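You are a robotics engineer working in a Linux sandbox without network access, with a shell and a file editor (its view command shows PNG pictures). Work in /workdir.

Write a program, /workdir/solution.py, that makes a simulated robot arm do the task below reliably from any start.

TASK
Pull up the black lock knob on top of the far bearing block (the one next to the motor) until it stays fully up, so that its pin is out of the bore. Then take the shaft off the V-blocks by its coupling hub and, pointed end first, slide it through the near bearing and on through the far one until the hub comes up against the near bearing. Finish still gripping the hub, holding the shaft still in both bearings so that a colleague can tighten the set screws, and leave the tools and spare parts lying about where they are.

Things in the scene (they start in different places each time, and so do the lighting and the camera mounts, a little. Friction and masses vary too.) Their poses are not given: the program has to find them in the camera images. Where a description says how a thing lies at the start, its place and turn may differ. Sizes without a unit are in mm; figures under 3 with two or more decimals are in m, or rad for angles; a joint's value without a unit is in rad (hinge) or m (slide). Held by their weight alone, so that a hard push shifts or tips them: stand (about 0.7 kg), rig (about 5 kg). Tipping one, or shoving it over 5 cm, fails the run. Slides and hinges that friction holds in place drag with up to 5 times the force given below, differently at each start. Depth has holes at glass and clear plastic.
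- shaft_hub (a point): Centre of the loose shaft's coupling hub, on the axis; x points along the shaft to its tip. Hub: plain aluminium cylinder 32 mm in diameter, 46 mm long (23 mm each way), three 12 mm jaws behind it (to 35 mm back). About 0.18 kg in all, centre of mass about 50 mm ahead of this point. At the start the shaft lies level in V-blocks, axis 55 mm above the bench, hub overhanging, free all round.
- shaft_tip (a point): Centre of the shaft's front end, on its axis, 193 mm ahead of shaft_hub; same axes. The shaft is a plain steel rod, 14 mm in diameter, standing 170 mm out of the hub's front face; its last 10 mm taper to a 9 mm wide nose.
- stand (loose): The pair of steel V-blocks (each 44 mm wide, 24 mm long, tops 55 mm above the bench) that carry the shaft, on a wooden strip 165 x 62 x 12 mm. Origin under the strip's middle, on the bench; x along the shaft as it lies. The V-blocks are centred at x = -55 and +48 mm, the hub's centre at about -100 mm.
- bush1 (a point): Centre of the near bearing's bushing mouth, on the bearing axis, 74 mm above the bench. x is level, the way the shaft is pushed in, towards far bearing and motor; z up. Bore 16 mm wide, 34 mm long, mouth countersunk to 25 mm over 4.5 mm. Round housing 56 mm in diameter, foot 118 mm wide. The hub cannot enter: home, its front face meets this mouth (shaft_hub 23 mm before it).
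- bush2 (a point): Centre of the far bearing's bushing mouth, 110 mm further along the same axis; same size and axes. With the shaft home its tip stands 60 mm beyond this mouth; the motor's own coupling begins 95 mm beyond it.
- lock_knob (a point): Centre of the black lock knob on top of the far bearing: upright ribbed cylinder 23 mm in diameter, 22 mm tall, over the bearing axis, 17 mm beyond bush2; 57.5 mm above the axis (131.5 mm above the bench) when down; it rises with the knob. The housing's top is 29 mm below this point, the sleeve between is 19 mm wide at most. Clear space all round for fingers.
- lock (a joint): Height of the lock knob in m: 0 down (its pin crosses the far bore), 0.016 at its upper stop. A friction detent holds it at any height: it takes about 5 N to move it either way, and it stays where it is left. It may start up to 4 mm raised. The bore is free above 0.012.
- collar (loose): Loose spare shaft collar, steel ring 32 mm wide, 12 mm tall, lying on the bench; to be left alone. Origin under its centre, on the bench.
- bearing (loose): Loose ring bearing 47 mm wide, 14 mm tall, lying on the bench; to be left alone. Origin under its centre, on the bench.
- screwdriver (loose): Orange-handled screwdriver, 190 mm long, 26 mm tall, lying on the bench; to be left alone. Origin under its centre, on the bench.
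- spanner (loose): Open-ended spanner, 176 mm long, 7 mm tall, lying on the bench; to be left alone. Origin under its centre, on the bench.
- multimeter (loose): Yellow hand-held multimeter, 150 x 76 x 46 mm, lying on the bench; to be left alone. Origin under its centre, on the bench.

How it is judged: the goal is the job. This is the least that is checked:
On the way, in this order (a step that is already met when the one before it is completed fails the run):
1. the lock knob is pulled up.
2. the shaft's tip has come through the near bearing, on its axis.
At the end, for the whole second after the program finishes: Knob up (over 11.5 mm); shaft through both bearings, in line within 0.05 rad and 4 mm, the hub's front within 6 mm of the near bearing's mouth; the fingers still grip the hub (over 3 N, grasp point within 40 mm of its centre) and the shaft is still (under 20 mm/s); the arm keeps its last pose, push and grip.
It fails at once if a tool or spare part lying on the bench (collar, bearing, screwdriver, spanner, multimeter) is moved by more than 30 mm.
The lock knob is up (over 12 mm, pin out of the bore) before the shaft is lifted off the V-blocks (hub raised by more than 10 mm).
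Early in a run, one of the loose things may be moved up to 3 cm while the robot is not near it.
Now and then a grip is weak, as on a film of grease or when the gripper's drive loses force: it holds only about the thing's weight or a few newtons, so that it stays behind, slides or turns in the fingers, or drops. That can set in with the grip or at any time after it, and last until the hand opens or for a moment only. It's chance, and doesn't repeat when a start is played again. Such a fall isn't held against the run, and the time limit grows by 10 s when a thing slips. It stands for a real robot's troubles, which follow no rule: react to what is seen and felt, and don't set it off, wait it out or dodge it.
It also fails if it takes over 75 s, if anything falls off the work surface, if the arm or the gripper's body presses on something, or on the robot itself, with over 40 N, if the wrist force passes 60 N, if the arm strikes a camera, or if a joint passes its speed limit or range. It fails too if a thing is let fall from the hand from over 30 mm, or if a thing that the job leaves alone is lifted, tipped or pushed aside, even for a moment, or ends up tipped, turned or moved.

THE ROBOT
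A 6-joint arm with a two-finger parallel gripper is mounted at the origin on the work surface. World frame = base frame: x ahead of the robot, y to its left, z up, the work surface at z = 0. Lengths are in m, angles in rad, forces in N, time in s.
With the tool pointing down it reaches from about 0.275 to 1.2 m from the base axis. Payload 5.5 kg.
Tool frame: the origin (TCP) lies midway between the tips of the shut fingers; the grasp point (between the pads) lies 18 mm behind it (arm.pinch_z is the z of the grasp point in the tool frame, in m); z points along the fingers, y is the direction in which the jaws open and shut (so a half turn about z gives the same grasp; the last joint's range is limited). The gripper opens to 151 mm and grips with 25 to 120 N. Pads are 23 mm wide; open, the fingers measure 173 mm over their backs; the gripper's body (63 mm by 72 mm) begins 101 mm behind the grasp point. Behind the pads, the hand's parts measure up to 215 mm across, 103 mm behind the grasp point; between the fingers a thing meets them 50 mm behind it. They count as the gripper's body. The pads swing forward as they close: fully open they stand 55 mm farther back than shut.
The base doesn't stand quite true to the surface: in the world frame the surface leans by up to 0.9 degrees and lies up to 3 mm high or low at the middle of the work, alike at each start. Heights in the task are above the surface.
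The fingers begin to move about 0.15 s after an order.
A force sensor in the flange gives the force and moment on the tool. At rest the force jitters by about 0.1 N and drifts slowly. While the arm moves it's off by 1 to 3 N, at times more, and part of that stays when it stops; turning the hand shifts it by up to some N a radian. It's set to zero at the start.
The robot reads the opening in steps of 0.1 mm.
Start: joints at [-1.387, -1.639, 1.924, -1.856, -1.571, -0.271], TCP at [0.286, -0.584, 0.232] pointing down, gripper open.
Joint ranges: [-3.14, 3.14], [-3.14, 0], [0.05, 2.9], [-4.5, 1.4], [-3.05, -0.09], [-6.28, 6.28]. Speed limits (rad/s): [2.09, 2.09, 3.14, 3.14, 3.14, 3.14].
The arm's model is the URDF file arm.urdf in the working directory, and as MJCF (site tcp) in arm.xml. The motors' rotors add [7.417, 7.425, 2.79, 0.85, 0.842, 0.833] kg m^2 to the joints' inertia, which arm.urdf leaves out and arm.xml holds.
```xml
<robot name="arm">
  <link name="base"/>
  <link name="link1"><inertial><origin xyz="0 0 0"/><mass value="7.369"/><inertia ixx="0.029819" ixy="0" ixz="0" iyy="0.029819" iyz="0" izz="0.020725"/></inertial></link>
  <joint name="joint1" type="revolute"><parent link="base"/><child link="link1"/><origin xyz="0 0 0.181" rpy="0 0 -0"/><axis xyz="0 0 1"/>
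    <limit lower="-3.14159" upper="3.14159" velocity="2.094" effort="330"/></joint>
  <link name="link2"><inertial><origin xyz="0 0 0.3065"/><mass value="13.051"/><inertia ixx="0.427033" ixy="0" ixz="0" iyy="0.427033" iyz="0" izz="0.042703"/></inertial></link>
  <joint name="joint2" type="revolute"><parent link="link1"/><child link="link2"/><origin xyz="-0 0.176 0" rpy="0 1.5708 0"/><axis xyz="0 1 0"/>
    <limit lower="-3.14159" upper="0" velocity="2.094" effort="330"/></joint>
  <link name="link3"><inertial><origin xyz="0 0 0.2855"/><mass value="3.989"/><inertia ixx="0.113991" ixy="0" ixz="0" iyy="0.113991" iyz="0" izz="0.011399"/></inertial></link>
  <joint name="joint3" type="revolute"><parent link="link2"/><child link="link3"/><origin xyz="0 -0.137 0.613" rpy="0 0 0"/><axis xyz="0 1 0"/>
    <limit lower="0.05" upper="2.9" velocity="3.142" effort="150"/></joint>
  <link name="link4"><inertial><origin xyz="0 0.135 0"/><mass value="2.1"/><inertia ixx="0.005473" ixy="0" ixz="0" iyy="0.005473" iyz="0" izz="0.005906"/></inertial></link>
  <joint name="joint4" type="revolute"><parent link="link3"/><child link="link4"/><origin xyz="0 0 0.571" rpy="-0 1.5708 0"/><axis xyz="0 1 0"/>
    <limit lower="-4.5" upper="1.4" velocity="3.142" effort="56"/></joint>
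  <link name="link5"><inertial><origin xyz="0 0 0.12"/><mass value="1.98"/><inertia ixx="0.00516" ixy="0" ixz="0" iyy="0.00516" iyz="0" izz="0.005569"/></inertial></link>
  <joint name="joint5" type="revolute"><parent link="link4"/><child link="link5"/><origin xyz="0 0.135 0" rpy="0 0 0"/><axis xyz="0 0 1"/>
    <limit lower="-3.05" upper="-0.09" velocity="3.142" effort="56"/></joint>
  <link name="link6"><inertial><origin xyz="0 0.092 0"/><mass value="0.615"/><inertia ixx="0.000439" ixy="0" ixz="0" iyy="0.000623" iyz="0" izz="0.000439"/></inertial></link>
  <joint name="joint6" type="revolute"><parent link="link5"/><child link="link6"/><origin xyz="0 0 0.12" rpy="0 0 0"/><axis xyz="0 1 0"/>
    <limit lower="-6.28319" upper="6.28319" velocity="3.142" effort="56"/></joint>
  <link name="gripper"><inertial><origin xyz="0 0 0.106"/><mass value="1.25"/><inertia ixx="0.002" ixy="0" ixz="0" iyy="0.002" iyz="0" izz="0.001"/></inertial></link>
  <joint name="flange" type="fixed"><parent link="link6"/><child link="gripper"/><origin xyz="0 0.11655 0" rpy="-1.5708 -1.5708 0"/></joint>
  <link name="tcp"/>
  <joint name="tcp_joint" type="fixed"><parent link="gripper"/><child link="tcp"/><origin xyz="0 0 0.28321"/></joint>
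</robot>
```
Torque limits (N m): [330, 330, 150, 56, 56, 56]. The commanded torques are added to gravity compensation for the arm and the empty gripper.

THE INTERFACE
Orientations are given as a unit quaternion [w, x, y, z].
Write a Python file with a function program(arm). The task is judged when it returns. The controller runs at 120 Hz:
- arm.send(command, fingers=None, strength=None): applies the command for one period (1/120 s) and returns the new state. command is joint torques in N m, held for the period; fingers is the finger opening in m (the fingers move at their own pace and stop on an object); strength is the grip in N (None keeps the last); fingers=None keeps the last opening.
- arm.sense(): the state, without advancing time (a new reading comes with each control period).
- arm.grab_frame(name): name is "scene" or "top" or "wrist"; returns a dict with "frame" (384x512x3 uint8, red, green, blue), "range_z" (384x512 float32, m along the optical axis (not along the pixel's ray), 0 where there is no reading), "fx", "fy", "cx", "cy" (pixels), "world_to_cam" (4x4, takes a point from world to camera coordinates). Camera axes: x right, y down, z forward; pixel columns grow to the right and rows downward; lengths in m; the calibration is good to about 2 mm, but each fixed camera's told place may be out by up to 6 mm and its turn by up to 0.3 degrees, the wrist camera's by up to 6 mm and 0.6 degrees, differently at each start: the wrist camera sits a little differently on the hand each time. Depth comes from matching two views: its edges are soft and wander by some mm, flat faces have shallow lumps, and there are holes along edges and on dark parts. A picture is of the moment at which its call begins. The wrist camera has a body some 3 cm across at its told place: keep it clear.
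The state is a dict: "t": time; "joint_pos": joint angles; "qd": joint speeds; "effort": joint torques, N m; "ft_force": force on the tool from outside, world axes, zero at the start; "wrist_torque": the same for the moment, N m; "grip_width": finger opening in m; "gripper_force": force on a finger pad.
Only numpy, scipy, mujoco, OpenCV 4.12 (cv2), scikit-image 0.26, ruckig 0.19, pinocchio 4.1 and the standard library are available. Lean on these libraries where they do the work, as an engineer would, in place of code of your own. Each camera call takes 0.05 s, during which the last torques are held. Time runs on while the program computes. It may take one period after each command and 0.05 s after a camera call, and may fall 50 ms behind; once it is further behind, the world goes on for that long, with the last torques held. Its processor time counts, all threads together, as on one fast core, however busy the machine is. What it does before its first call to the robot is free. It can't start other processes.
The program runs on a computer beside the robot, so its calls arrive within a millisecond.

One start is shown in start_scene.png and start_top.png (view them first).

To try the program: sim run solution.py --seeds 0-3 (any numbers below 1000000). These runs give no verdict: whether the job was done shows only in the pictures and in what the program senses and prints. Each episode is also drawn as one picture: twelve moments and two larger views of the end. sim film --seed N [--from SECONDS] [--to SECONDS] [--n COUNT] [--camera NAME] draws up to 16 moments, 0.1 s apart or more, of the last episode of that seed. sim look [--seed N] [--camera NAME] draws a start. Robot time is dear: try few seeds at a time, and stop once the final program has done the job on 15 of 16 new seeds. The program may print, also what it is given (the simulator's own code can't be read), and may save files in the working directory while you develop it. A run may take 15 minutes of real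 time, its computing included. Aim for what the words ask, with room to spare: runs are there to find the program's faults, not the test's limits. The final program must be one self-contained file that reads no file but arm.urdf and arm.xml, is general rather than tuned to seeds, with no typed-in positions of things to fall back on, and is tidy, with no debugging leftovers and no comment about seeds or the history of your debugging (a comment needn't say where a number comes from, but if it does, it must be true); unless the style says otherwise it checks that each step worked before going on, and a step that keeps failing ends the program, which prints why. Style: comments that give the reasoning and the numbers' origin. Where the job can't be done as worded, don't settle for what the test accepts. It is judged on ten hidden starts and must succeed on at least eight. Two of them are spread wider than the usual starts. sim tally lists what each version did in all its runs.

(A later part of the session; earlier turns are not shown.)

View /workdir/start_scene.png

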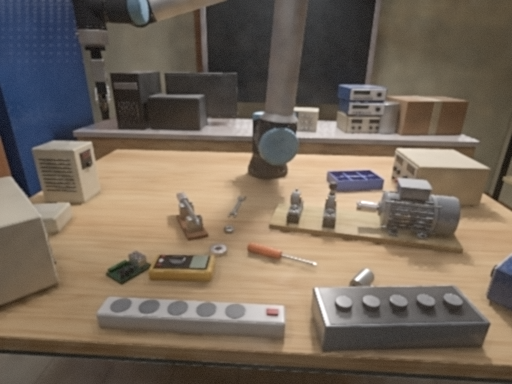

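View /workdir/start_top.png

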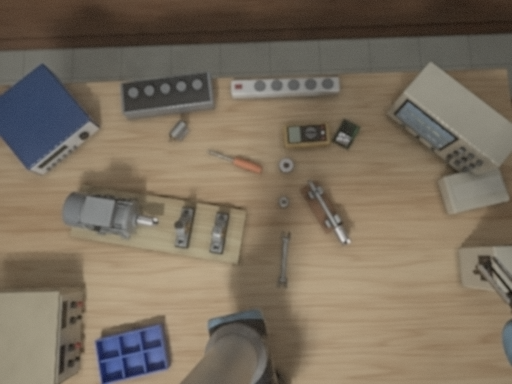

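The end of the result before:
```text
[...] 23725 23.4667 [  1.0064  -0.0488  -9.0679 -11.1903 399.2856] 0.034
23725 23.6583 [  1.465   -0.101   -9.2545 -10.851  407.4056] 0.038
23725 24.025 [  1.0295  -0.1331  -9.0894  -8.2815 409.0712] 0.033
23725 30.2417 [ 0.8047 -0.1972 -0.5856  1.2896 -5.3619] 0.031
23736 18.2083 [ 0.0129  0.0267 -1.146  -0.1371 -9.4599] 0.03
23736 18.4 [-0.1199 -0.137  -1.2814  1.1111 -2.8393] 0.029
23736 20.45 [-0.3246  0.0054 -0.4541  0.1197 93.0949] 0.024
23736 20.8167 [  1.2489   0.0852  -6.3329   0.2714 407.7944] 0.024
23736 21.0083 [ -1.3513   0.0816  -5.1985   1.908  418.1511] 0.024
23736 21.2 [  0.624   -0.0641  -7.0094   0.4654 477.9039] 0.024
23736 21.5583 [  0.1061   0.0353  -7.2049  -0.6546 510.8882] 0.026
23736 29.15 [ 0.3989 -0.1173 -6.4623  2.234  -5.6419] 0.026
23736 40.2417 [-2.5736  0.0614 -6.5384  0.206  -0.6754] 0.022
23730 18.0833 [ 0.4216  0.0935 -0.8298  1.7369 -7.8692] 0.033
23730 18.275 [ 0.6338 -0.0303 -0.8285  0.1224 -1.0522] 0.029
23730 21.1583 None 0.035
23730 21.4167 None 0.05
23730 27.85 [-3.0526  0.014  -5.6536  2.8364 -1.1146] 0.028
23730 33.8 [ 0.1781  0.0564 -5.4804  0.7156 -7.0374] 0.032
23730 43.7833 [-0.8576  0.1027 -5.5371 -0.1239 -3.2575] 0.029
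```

```bash
cd /workdir; rm data/r_23*; cat >> dev/inject.py <<'E'
_lg=Job.let_go
def lg(self):
    p=_lg(self); a=self.robot.arm
    if a.inj and a.inj.pop('mislead',0): p=p+[0.0,-0.3,0,1.0,0]; p[0]=.6; p[1]=-.42
    return p
Job.let_go=lg
_ph=Job.push_home
def ph(self):
    a=self.robot.arm
    if a.inj and a.inj.pop('gaps',0):
        if self.robot.stiffness is None: self.robot.soften(self.PUSH_SPRINGS)
        for g in (.008,.005,.003):
            self.robot.move(self.hand_for(self.at_depth(HOME_DEPTH-g)),.04); self.robot.hold(.1)
            x, y, z = local(rig_pose(self.rig), self.robot.wrist_cloud()[0]).T
            on_hub = (np.abs(np.hypot(y, z) - HUB_RADIUS) < 0.0025) & (z > 0.011) & (x > -0.02) & (x < 0)
            print('gap',g,np.diff(np.sort(np.r_[-0.02, x[on_hub], 0])).max(),(self.see_held()-self.held)*1e3)
    _ph(self)
Job.push_home=ph
E
cat > dev/plan.json <<'E'
{"[572,78]":{"after":2.6,"width":0.0319,"mask":1,"gaps":1},
 "[469,198]":{"after":2.0,"width":0.0319,"mask":1,"for":0.2,"gaps":1},
 "[477,149]":{"depth":-0.025,"width":0.0319,"mask":1},
 "[646,60]":{"depth":0.006,"width":0.0319,"mask":1},
 "[508,68]":{"depth":-0.02,"width":0.04,"for":0.4},
 "[551,25]":{"after":1.3,"width":0.04,"for":0.4,"mislead":1}}
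E
python dev/mk.py dev/inject.py; sim run dev/run.py --seeds 0,1,2,5,6,7
```

```text
seed 0: ran (49.12 s, 0.59 s of it while the program computed)
  peaks (forces smoothed over 0.04 s; joint_speed as a share of its limit): {'wrist_N': 18.06, 'joint_speed': 0.62}
  printed:
      7.5 s: the views of the rig do not agree; taking the oldest again
     16.7 s: the knob is 16.3 mm up
    inject {'depth': -0.025, 'width': 0.0319, 'mask': 1}
     26.5 slack on
     27.8 s: stopped on the way; going on with the shaft at 0.26 rad in the hand
     28.3 s: the shaft slips in the hand, or does not enter the bore; letting go to grip again
     47.4 s: done: the shaft is through both bearings, with at most 0.1 mm seen at the hub
    data/r_23918_477_149.pkl mount [-3.71 -3.52 -0.37  2.37  7.16  6.24] plane [ 8.02 -9.85 -6.52] rig [ 477.1   149.23 1376.44   16.31] held [-3.03  0.07 -6.14  0.7   1.57]
seed 1: ran (40.5 s, 0.51 s of it while the program computed)
  peaks (forces smoothed over 0.04 s; joint_speed as a share of its limit): {'wrist_N': 18.09, 'joint_speed': 0.51}
  printed:
     13.5 s: the knob is 15.8 mm up
    inject {'depth': 0.006, 'width': 0.0319, 'mask': 1}
     25.2 slack on
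     30.7 s: the hub was not felt to reach the bearing; letting go to grip again
     38.8 s: done: the shaft is through both bearings, with at most 0.2 mm seen at the hub
    data/r_23909_645_60.pkl mount [ 3.25 -2.27 -0.28  3.05  0.87  5.91] plane [ 8.04 -9.93 -6.51] rig [ 645.35   59.61 1749.46   15.84] held [-0.93  0.07 -0.85 -0.91 -8.43]
seed 2: ran (46.1 s, 0.55 s of it while the program computed)
  peaks (forces smoothed over 0.04 s; joint_speed as a share of its limit): {'wrist_N': 18.52, 'joint_speed': 0.46}
  printed:
     13.4 s: the knob is 15.6 mm up
    inject {'after': 2.6, 'width': 0.0319, 'mask': 1, 'gaps': 1}
     21.5 slack on
     22.1 s: stopped on the way; going on with the shaft at 0.41 rad in the hand
     22.6 s: the shaft slips in the hand, or does not enter the bore; letting go to grip again
    gap 0.008 0.00709347999314766 [-0.16498375  0.00324748 -0.03247946 -1.17923032 -1.36204257]
    gap 0.005 0.004361588911233575 [ 0.10116312  0.06694026  0.03521713 -1.53636039 -0.07919852]
    gap 0.003 0.002364184784577379 [ 0.33321706  0.0012626  -0.09195291  0.0200861  -1.14392374]
     44.4 s: done: the shaft is through both bearings, with at most 0.1 mm seen at the hub
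    data/r_23924_571_79.pkl mount [-1.4  -3.89 -3.08  0.22 -3.63 -3.65] plane [ 8.02 -9.92 -5.03] rig [ 571.31   78.52 1401.25   15.61] held [-2.59  0.22 -6.63 -1.26 -0.37]
seed 5: ran (39.16 s, 0.53 s of it while the program computed)
  peaks (forces smoothed over 0.04 s; joint_speed as a share of its limit): {'wrist_N': 18.15, 'joint_speed': 0.72}
  printed:
      7.6 s: the views of the rig do not agree; taking the oldest again
     16.8 s: the knob is 16.6 mm up
    inject {'after': 2.0, 'width': 0.0319, 'mask': 1, 'for': 0.2, 'gaps': 1}
     23.8 slack on
     24.5 s: stopped on the way; going on with the shaft at 0.40 rad in the hand
    gap 0.008 0.01071126451149333 [-0.43881148  0.13646156  0.1023841  -0.94466394 -1.50330674]
    gap 0.005 0.007825072786876185 [-0.55802474  0.01204007  0.164405    0.40890254  0.19479553]
    gap 0.003 0.005779766870449679 [-0.18578909  0.13919904 -0.04915435 -3.42714896 -0.65997095]
     37.5 s: done: the shaft is through both bearings, with at most 0.2 mm seen at the hub
    data/r_23904_469_198.pkl mount [-2.42  4.54 -2.55  0.14  0.19 -2.96] plane [ 8.04 -9.89 -6.71] rig [ 469.35  198.4  1486.21   16.56] held [ -2.5   -0.02  -8.03  -8.33 409.23]
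seed 6: ran (46.27 s, 0.56 s of it while the program computed)
  peaks (forces smoothed over 0.04 s; joint_speed as a share of its limit): {'wrist_N': 18.22, 'joint_speed': 0.68}
  printed:
      7.3 s: the views of the rig do not agree; taking the oldest again
     16.6 s: the knob is 15.8 mm up
    inject {'depth': -0.02, 'width': 0.04, 'for': 0.4}
     27.3 slack on
     28.5 s: the shaft is badly held; letting go to grip again
     44.5 s: done: the shaft is through both bearings, with at most 0.1 mm seen at the hub
    data/r_23970_508_68.pkl mount [-2.76 -0.96  3.38  3.78  2.07  5.03] plane [ 8.14 -9.98 -6.53] rig [ 507.89   67.98 1519.07   15.77] held [-2.77  0.04 -5.83 -0.71  4.84]
seed 7: stopped at 33.44 s: the arm or the gripper's body pressed on something with over 40 N (33.44 s, 0.19 s of it while the program computed)
  peaks (forces smoothed over 0.04 s; joint_speed as a share of its limit): {'wrist_N': 71.43, 'joint_speed': 1.07}
  printed:
      7.2 s: the views of the rig do not agree; taking the oldest again
     16.6 s: the knob is 15.8 mm up
    inject {'after': 1.3, 'width': 0.04, 'for': 0.4, 'mislead': 1}
     23.1 slack on
     23.6 s: the shaft is badly held; letting go to grip again
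     27.3 s: the shaft is not where it was expected; searching with the top camera
    data/r_23949_551_25.pkl mount [ 1.74  0.13  1.1   6.74 -4.04  7.29] plane [ 8.02 -9.92 -6.69] rig [ 551.02   24.85 1458.12   15.77] held [  3.94  -0.17 -16.83   4.59 345.44]
seed 0 drawn, picture: /workdir/pics/film_27_0.png
seed 1 drawn, picture: /workdir/pics/film_27_1.png
seed 2 drawn, picture: /workdir/pics/film_27_2.png
seed 5 drawn, picture: /workdir/pics/film_27_5.png
seed 6 drawn, picture: /workdir/pics/film_27_6.png
seed 7 drawn, picture: /workdir/pics/film_27_7.png
6 run
```

```bash
cd /workdir; sim film --seed 7 --from 22.8 --to 33.5 --n 16 --camera scene; cd dev; ls ../data; python - <<'E'
import sys; sys.path.insert(0,'..')
from util import *
import solution as S
try:
  d=load('23949')
  for l in d['L'][::30]:
    if l[0]['t']>23: print(l[0]['t'],l[1],l[0]['joint_pos'],l[0]['ft_force'])
  t,n,f,h=[x for x in d['F'] if x[1]=='top'][-1];v=S.View(f);H=S.HeightMap(v.cloud(S.fit_plane(v)));print(S.spot_shaft(H,count=3))
  cv2.imwrite('../m.png',np.vstack([pair(x[2]) for x in d['F'][-3:]]))
except Exception as e: print(e)
E
```

View /workdir/pics/film_27_7.png

View /workdir/m.png

```text
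picture: /workdir/pics/part_3_7.png
c0_0_1302.pkl
c0_1_1304.pkl
c0_2_1303.pkl
c1_0.504_0.292.pkl
c1_0.596_0.200.pkl
r_23904_469_198.pkl
r_23909_645_60.pkl
r_23918_477_149.pkl
r_23924_571_79.pkl
r_23949_551_25.pkl
r_23970_508_68.pkl
23.0917 [ 0.4335 -0.218   0.0886  0.2857  0.0084] [-0.8247 -1.8209  2.3879 -2.1467 -1.5792 -1.1157] [-3.1943  1.2424 -2.0486]
23.3917 [ 0.4458 -0.2158  0.0886  0.4427  0.0084] [-0.8021 -1.8008  2.3736 -2.1544 -1.5799 -1.2453] [-6.7946  0.7206  0.7975]
23.6917 [ 0.4458 -0.2158  0.0886  0.4435  0.0084] [-0.8021 -1.8007  2.3737 -2.1545 -1.5801 -1.2457] [-3.0248 -1.8488  0.9862]
23.9417 [ 0.4458 -0.2158  0.0886  0.4435  0.0084] [-0.802  -1.8009  2.3731 -2.1542 -1.5796 -1.2456] [-4.8735  2.5834 13.4605]
24.2417 [ 0.4458 -0.2158  0.0886  0.4435  0.0084] [-0.8021 -1.8009  2.3734 -2.1546 -1.5797 -1.2455] [-4.8824  1.9969 17.143 ]
24.4917 [ 0.4457 -0.2158  0.0884  0.4435  0.0071] [-0.8036 -1.8016  2.3746 -2.1557 -1.5783 -1.2467] [-5.1375  3.7501 22.0071]
24.7417 [ 0.4445 -0.2166  0.0876  0.445  -0.031 ] [-0.8369 -1.8188  2.3918 -2.1652 -1.5415 -1.2818] [-3.655   1.3344 19.8544]
24.9917 [ 0.4445 -0.2166  0.0876  0.445  -0.031 ] [-0.8369 -1.8181  2.3937 -2.1655 -1.542  -1.2815] [-3.5179  0.708  -0.0813]
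25.2417 [ 0.4445 -0.2166  0.1047  0.445  -0.0266] [-0.833  -1.8403  2.368  -2.1179 -1.5467 -1.2778] [-2.8581  0.4738 -1.4549]
25.4917 [ 0.4445 -0.2166  0.1778  0.445  -0.0082] [-0.8178 -1.9037  2.2641 -1.9463 -1.5645 -1.2628] [-2.7473  0.6681  1.3916]
25.7417 [ 0.4445 -0.2166  0.2099  0.445  -0.    ] [-0.8117 -1.9208  2.2191 -1.8817 -1.5717 -1.2567] [-3.0042  0.7773  0.4773]
25.9917 [ 0.4515 -0.2218  0.21    0.487   0.    ] [-0.8082 -1.9014  2.2065 -1.8885 -1.5719 -1.3   ] [-4.5903  2.0211 -0.1507]
26.2417 [ 0.4917 -0.2518  0.21    0.7319  0.    ] [-0.7915 -1.8007  2.136  -1.9187 -1.5721 -1.535 ] [-4.4723  0.5271 -0.7276]
26.4917 [ 0.5472 -0.2931  0.21    1.0693  0.    ] [-0.7738 -1.6752  2.0327 -1.941  -1.5722 -1.8545] [-3.7124  0.1223 -0.3718]
26.7417 [ 0.5953 -0.329   0.21    1.3616  0.    ] [-0.7618 -1.5746  1.9371 -1.9458 -1.5725 -2.1298] [-3.683  -1.4935 -0.0066]
26.9917 [ 0.6098 -0.3398  0.21    1.4496  0.    ] [-0.7588 -1.547   1.9087 -1.9451 -1.5725 -2.2081] [-4.3623 -0.8437 -0.1567]
27.2917 [ 0.6098 -0.3398  0.21    1.4496  0.    ] [-0.7588 -1.5469  1.9085 -1.9452 -1.5724 -2.2085] [-4.4438 -1.0582  0.1711]
27.5417 [ 0.6005 -0.3467  0.2111  1.3761  0.    ] [-0.7775 -1.5561  1.9158 -1.9432 -1.5723 -2.1472] [-3.1915 -0.1975 -0.2374]
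27.7917 [ 0.565  -0.3734  0.2154  1.0952  0.0002] [-0.846  -1.5867  1.9383 -1.9352 -1.5716 -1.9297] [-3.6961 -0.7594 -0.1832]
28.0417 [ 0.5223 -0.4055  0.2205  0.7577  0.0004] [-0.9294 -1.6174  1.9582 -1.9245 -1.5707 -1.6759] [-3.6573  0.7598 -0.382 ]
28.2917 [ 0.4796 -0.4375  0.2257  0.4202  0.0006] [-1.0148 -1.641   1.9709 -1.9131 -1.5698 -1.4237] [-1.8217  2.4654  0.0627]
28.5417 [ 0.437  -0.4695  0.2308  0.0827  0.0008] [-1.1011 -1.6574  1.9762 -1.9018 -1.569  -1.1725] [-3.1279  0.7417  0.2461]
28.7917 [ 0.3943 -0.5016  0.236  -0.2548  0.001 ] [-1.1869 -1.6658  1.9742 -1.8908 -1.5679 -0.9209] [-0.9698  1.6085  0.    ]
29.0417 [ 0.3516 -0.5336  0.2411 -0.5923  0.0013] [-1.271  -1.6663  1.9651 -1.8805 -1.5669 -0.6674] [-0.2078  0.9611  0.4406]
29.2917 [ 0.3097 -0.5651  0.2462 -0.9238  0.0015] [-1.3505 -1.6591  1.9493 -1.8711 -1.5657 -0.4169] [-0.9298 -0.0574  0.2088]
29.5417 [ 0.2869 -0.5822  0.2489 -1.1042  0.0016] [-1.3908 -1.6524  1.9384 -1.8665 -1.5651 -0.2846] [-0.7079 -0.9048  0.2096]
29.8417 [ 0.2854 -0.5834  0.2491 -1.116   0.0016] [-1.393  -1.652   1.9377 -1.8663 -1.565  -0.2769] [-0.0936  0.1456 -0.0911]
30.15 [ 0.2844 -0.5788  0.2489 -1.1172  0.0016] [-1.3934 -1.6607  1.9459 -1.8658 -1.5652 -0.2761] [-0.1104 -0.9696  0.3492]
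30.4 [ 0.2779 -0.5503  0.2477 -1.1246  0.0015] [-1.3958 -1.7117  1.9934 -1.8622 -1.565  -0.2708] [-0.1125 -0.3177  0.0773]
30.65 [ 0.2686 -0.5099  0.2461 -1.1351  0.0014] [-1.3996 -1.784   2.0554 -1.8519 -1.565  -0.2642] [ 0.7183  0.5555 -0.0251]
30.9 [ 0.2594 -0.4695  0.2444 -1.1456  0.0014] [-1.4041 -1.8592  2.1138 -1.8351 -1.5649 -0.2581] [ 0.0406 -0.3828  0.101 ]
31.15 [ 0.2502 -0.4291  0.2427 -1.1561  0.0013] [-1.4093 -1.9378  2.1683 -1.811  -1.5648 -0.2528] [ 0.3374 -0.5819  0.1846]
31.4 [ 0.241  -0.3887  0.241  -1.1666  0.0012] [-1.4156 -2.0202  2.2186 -1.7789 -1.5647 -0.2487] [-0.0373  0.0164  0.9362]
31.65 [ 0.2317 -0.3483  0.2394 -1.1771  0.0012] [-1.4234 -2.1069  2.2643 -1.738  -1.5646 -0.246 ] [ 0.203  -0.4982  0.4206]
31.9 [ 0.2225 -0.3079  0.2377 -1.1875  0.0011] [-1.4331 -2.1983  2.3052 -1.6875 -1.5645 -0.2452] [ 0.2654 -0.2471 -0.8282]
32.15 [ 0.2133 -0.2675  0.236  -1.198   0.001 ] [-1.4457 -2.2948  2.3405 -1.6262 -1.5643 -0.2473] [-0.2218 -0.224  -0.6438]
32.4 [ 0.204  -0.2271  0.2344 -1.2085  0.001 ] [-1.4627 -2.3966  2.3696 -1.5536 -1.5641 -0.2538] [ 0.4152 -0.942   0.1963]
32.65 [ 0.1948 -0.1867  0.2327 -1.219   0.0009] [-1.4872 -2.5041  2.3917 -1.4681 -1.5639 -0.2677] [-0.1061 -0.4603  0.518 ]
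32.9 [ 0.1856 -0.1463  0.231  -1.2295  0.0008] [-1.5259 -2.6184  2.4058 -1.3677 -1.5635 -0.296 ] [-0.2228 -0.2296  0.1553]
33.15 [ 0.1763 -0.1059  0.2293 -1.24    0.0008] [-1.5998 -2.745   2.4097 -1.2444 -1.5628 -0.3594] [ 0.34   -0.9368  0.4974]
33.4 [ 0.1671 -0.0655  0.2277 -1.2505  0.0007] [-1.882  -2.9673  2.3808 -0.9822 -1.5609 -0.6746] [-15.76   -15.9184 -26.8997]
[array([ 0.052 ,  0.444 ,  0.0246, -1.3614, -0.0709]), array([ 0.764 , -0.004 ,  0.0096,  1.7279,  0.0189]), array([ 0.44  , -0.22  ,  0.0831,  0.4712,  0.4182])]
```

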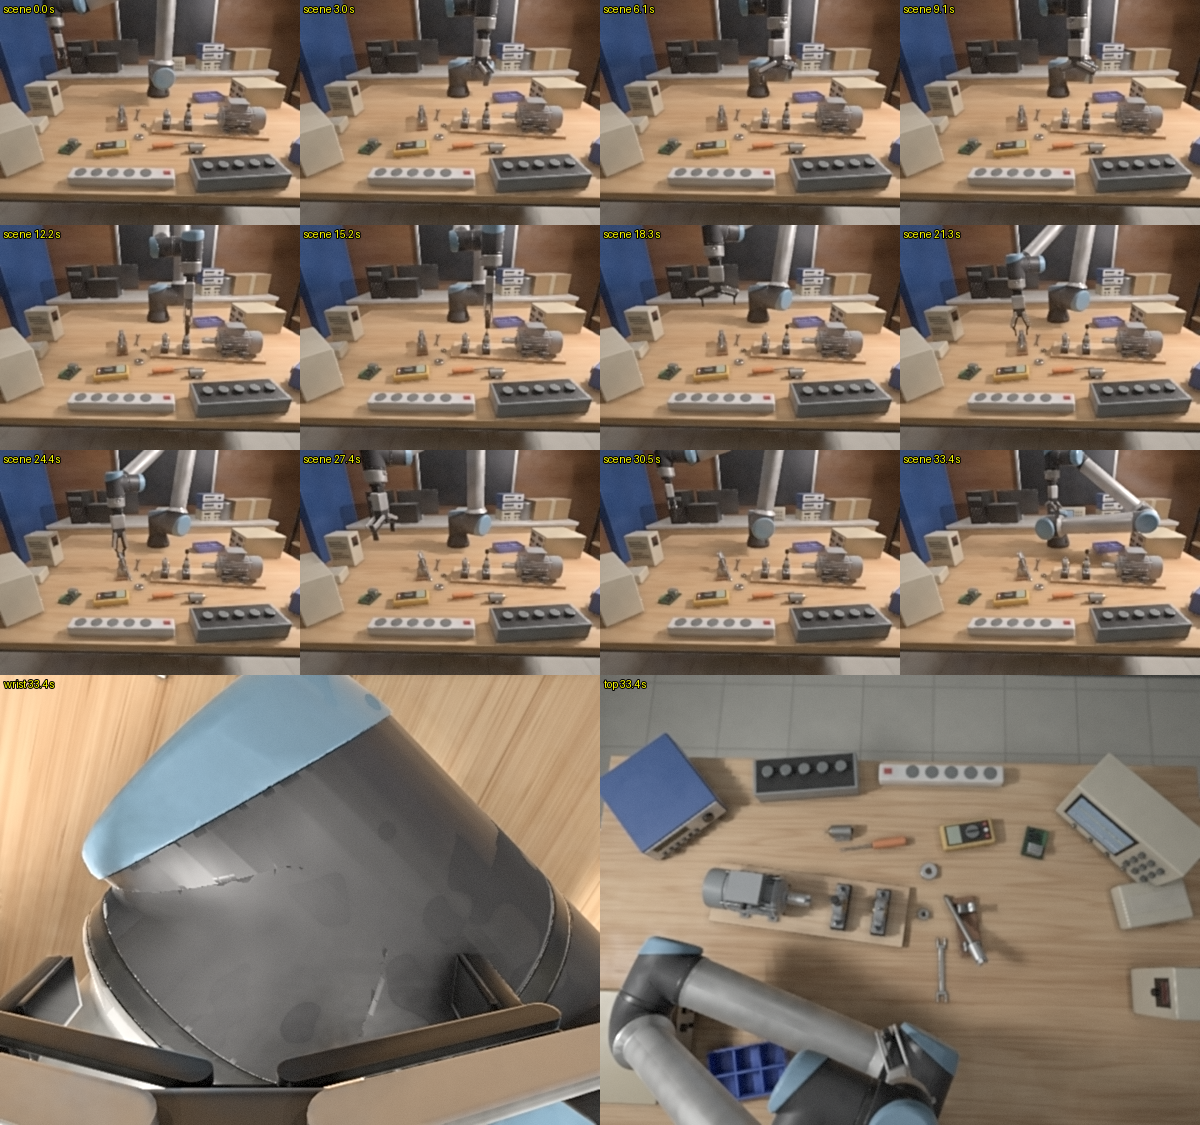

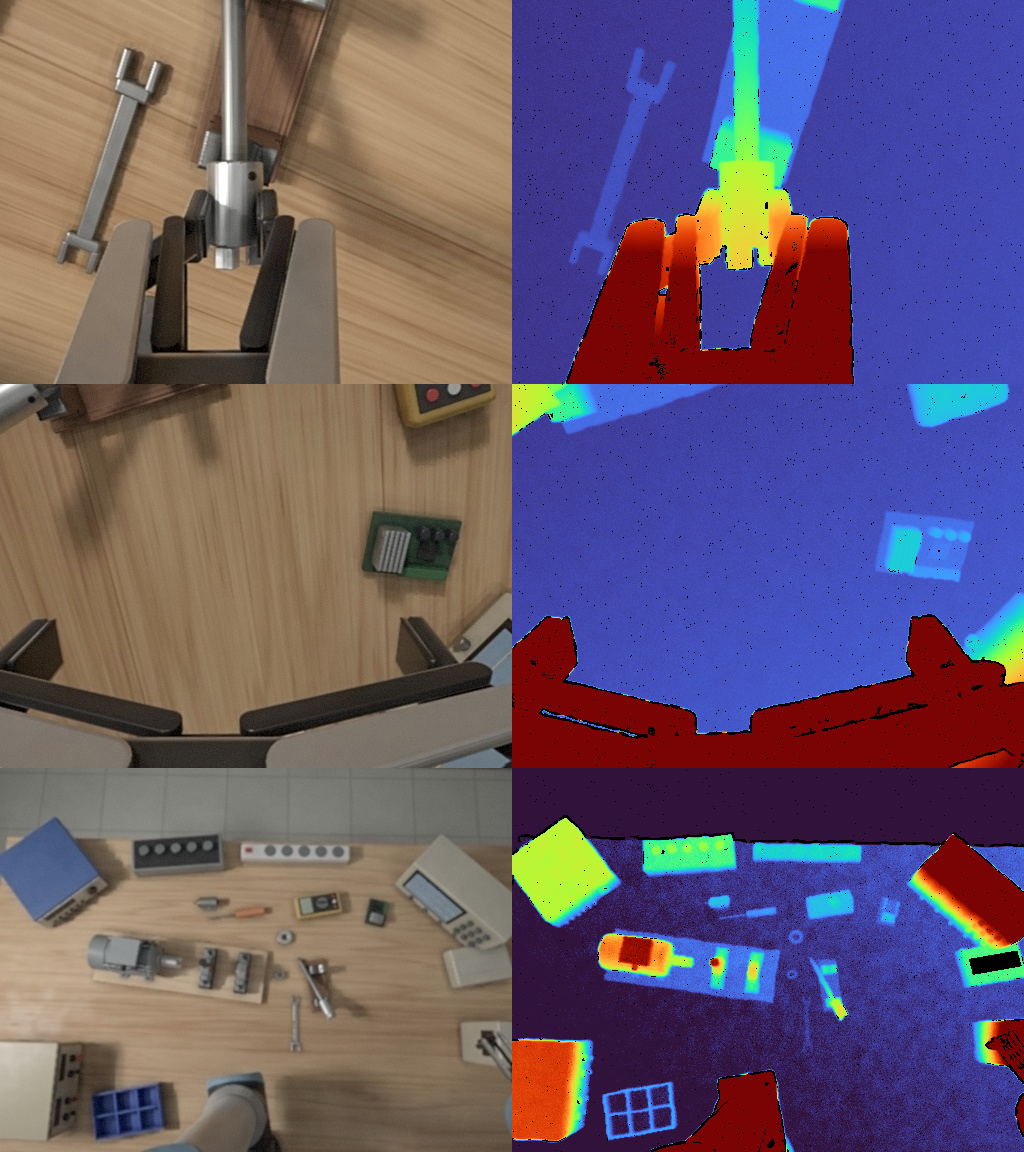

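```bash
cd /workdir; PYTHONPATH=dev python - <<'E'
from ed import *
span("    def search(self","        disc = ",'''    def search(self, probes, anchor_range, near=None, radius=np.inf, count=1, pitches=(0.0,)):
        """The best matches of a shape, as poses whose z is the height at its origin.

        A probe (x1, y1, x2, y2, low, high) says how much higher one spot of the shape
        is than another. Differences do not care what the shape rests on. The origin is
        tried on each cell within reach of something narrow that stands out by 12 mm."""
''')
rep('''        if near is not None:
            cells = cells[np''','''        cells = cells[np.linalg.norm(self.CORNER + cells * self.CELL, axis=1) > INNER_REACH]
        if near is not None:
            cells = cells[np''')
span("        low, high = probes[:, 4:]","            first, second",'''        turns = list(itertools.product(np.linspace(-np.pi, np.pi, 120, endpoint=False), pitches))
        costs = []
        for yaw, pitch in turns:
            turn = matrix([0, 0, 0, yaw, pitch])[:2, :2].T / self.CELL
            low, high = (probes[:, 4:].T + (probes[:, 2] - probes[:, 0]) * np.sin(pitch)).astype(np.float32)
''')
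rep("best_yaw, cost =","best_turn, cost =")
rep("yaws[best_yaw[i]], 0])","turns[best_turn[i]]])")
rep("FINGER_THICKNESS = 0.011 ","INNER_REACH = 0.275                     # from the base axis, with the tool pointing down\nFINGER_THICKNESS = 0.011 ")
span("def spot_shaft(","def fit_shaft(",'''def spot_shaft(heights, near=None, radius=np.inf, count=1):
    """Rough poses of the shaft in a height map, the likeliest first. A search near some
    place is one for a shaft that has slipped, which may lie propped on something."""
    pitches = (0.0,) if near is None else (-0.3, -0.12, 0.05, 0.22, 0.4)
    poses = []
    for match in heights.search(SHAFT_PROBES, (0.024, 0.13), near, radius, count, pitches):
        match[4] = 0
        xs = np.linspace(0.06, 0.12, 9)
        rod = heights.heights(apply(matrix(match), np.outer(xs, [1, 0, 0]))) - ROD_RADIUS
        hub = match[2] - HUB_RADIUS
        poses.append(np.r_[match[:2], hub, match[3], np.arctan(np.median((hub - rod) / xs))])
    return poses


''')
rep('''        length = max(np.linalg.norm(change[:3])''','''        if closest < INNER_REACH - 0.015:
            raise Failure("a move would bring the hand too close to the arm's own base")
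        length = max(np.linalg.norm(change[:3])''')
rep('''        robot.move(shifted(np.r_[point[:2], AXIS_HEIGHT, yaw, pitch], z=self.VIEW_HEIGHT - AXIS_HEIGHT))
''','''        pose = shifted(np.r_[point[:2], AXIS_HEIGHT, yaw, pitch], z=self.VIEW_HEIGHT - AXIS_HEIGHT)
        pose[:2] *= max(1, (INNER_REACH + 0.025) / np.linalg.norm(pose[:2]))
        robot.move(pose)
''')
rep('''        for _ in range(3):
            for guess in guesses:''','''        last_seen = guesses[0]
        for _ in range(3):
            for guess in guesses:''')
rep("guesses = spot_shaft(self.map, count=2)","guesses = spot_shaft(self.map, last_seen, 0.35, count=3)")
rep("spot_shaft(HeightMap(points), guess, 0.2, count=3)","spot_shaft(HeightMap(points), guess, 0.15, count=3)")
rep("shafts = spot_shaft(self.map, count=3)","shafts = spot_shaft(self.map)\n        if not shafts:\n            raise Failure(\"the shaft is not to be seen\")")
save()
E
cd dev; cat > t10.py <<'E'
import sys,time; sys.path.insert(0,'..')
from util import *
import solution as S
d=load('23949')
t,n,f,h=[x for x in d['F'] if x[1]=='top'][-1];v=S.View(f);H=S.HeightMap(v.cloud(S.fit_plane(v)));t0=time.process_time();print(S.spot_shaft(H,np.array([.6,-.3]),.35,count=3),time.process_time()-t0)
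ims=[]
for key in ('23918','23924','23970','23909'):
    d=load(key)
    V=[x for x in d['F'] if x[0]>20 and x[3][2,3]>.2]
    for t,n,f,h in V[-2:]:
        P=S.View(f).cloud(d['plane'],d['err']);t0=time.process_time();c=S.spot_shaft(S.HeightMap(P),h[:3,3],.2,3);dt=time.process_time()-t0
        print(key,t,round(dt,2),[(x,S.fit_shaft(P[P[:,2]>.004],x,.05)) for x in c][:3])
    ims.append(np.hstack([d['F'][d['F'].index(V[-1])-1][2]['frame'][...,::-1] if 0 else [x for x in d['F'] if x[0]<V[-1][0]][-1][2]['frame'][...,::-1],V[-1][2]['frame'][...,::-1],d['F'][-1][2]['frame'][...,::-1]]))
cv2.imwrite('../m.png',np.vstack(ims))
E
OMP_NUM_THREADS=1 OPENBLAS_NUM_THREADS=1 python t10.py
```

View /workdir/m.png

```text
[array([ 0.46  , -0.212 ,  0.0762,  0.4712,  0.439 ]), array([ 0.764 , -0.004 ,  0.0096,  1.7279,  0.0189]), array([ 0.544 , -0.636 ,  0.0408, -1.309 , -0.0896])] 0.11639918900000001
23918 33.9417 0.07 [(array([ 0.34  , -0.044 ,  0.0174,  0.8901, -0.0445]), array([ 0.3452, -0.0403,  0.0165,  0.8818, -0.0462])), (array([ 0.452 ,  0.088 ,  0.0167, -2.2515, -0.0482]), array([ 0.4525,  0.0902,  0.0154, -2.2569, -0.0661])), (array([ 0.368 , -0.012 ,  0.0108,  0.8901, -0.1433]), None)]
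23924 27.8083 0.06 [(array([ 0.444 , -0.232 ,  0.0174,  0.2094,  0.0578]), array([ 0.4477, -0.2272,  0.0166,  0.2167,  0.0531])), (array([ 0.44  , -0.364 ,  0.0404, -2.4086,  0.4744]), None), (array([ 0.632 , -0.348 ,  0.0305,  2.0944,  0.0534]), array([ 0.634 , -0.3517,  0.0282,  2.0624, -0.0007]))]
23970 30.6833 0.08 [(array([ 0.5   , -0.14  ,  0.0169,  1.5708, -0.0661]), array([ 0.4968, -0.1343,  0.0165,  1.5164, -0.0554])), (array([ 0.504 , -0.004 ,  0.0164, -1.6232, -0.0577]), array([ 0.5034,  0.0027,  0.0147, -1.6176, -0.0872])), (array([ 0.496 , -0.044 ,  0.012 , -1.5708, -0.1534]), array([ 0.5017, -0.0208,  0.0143, -1.6141, -0.1031]))]
23909 33.0583 0.13 [(array([ 0.648 ,  0.02  ,  0.0734,  1.6755, -0.0074]), array([ 0.6497,  0.0353,  0.0726,  1.7485, -0.0017])), (array([0.644 , 0.06  , 0.0746, 1.7279, 0.0041]), None), (array([ 0.624 ,  0.204 ,  0.0699, -1.4137, -0.0529]), array([ 0.6235,  0.1959,  0.0672, -1.4043, -0.0935]))]
```

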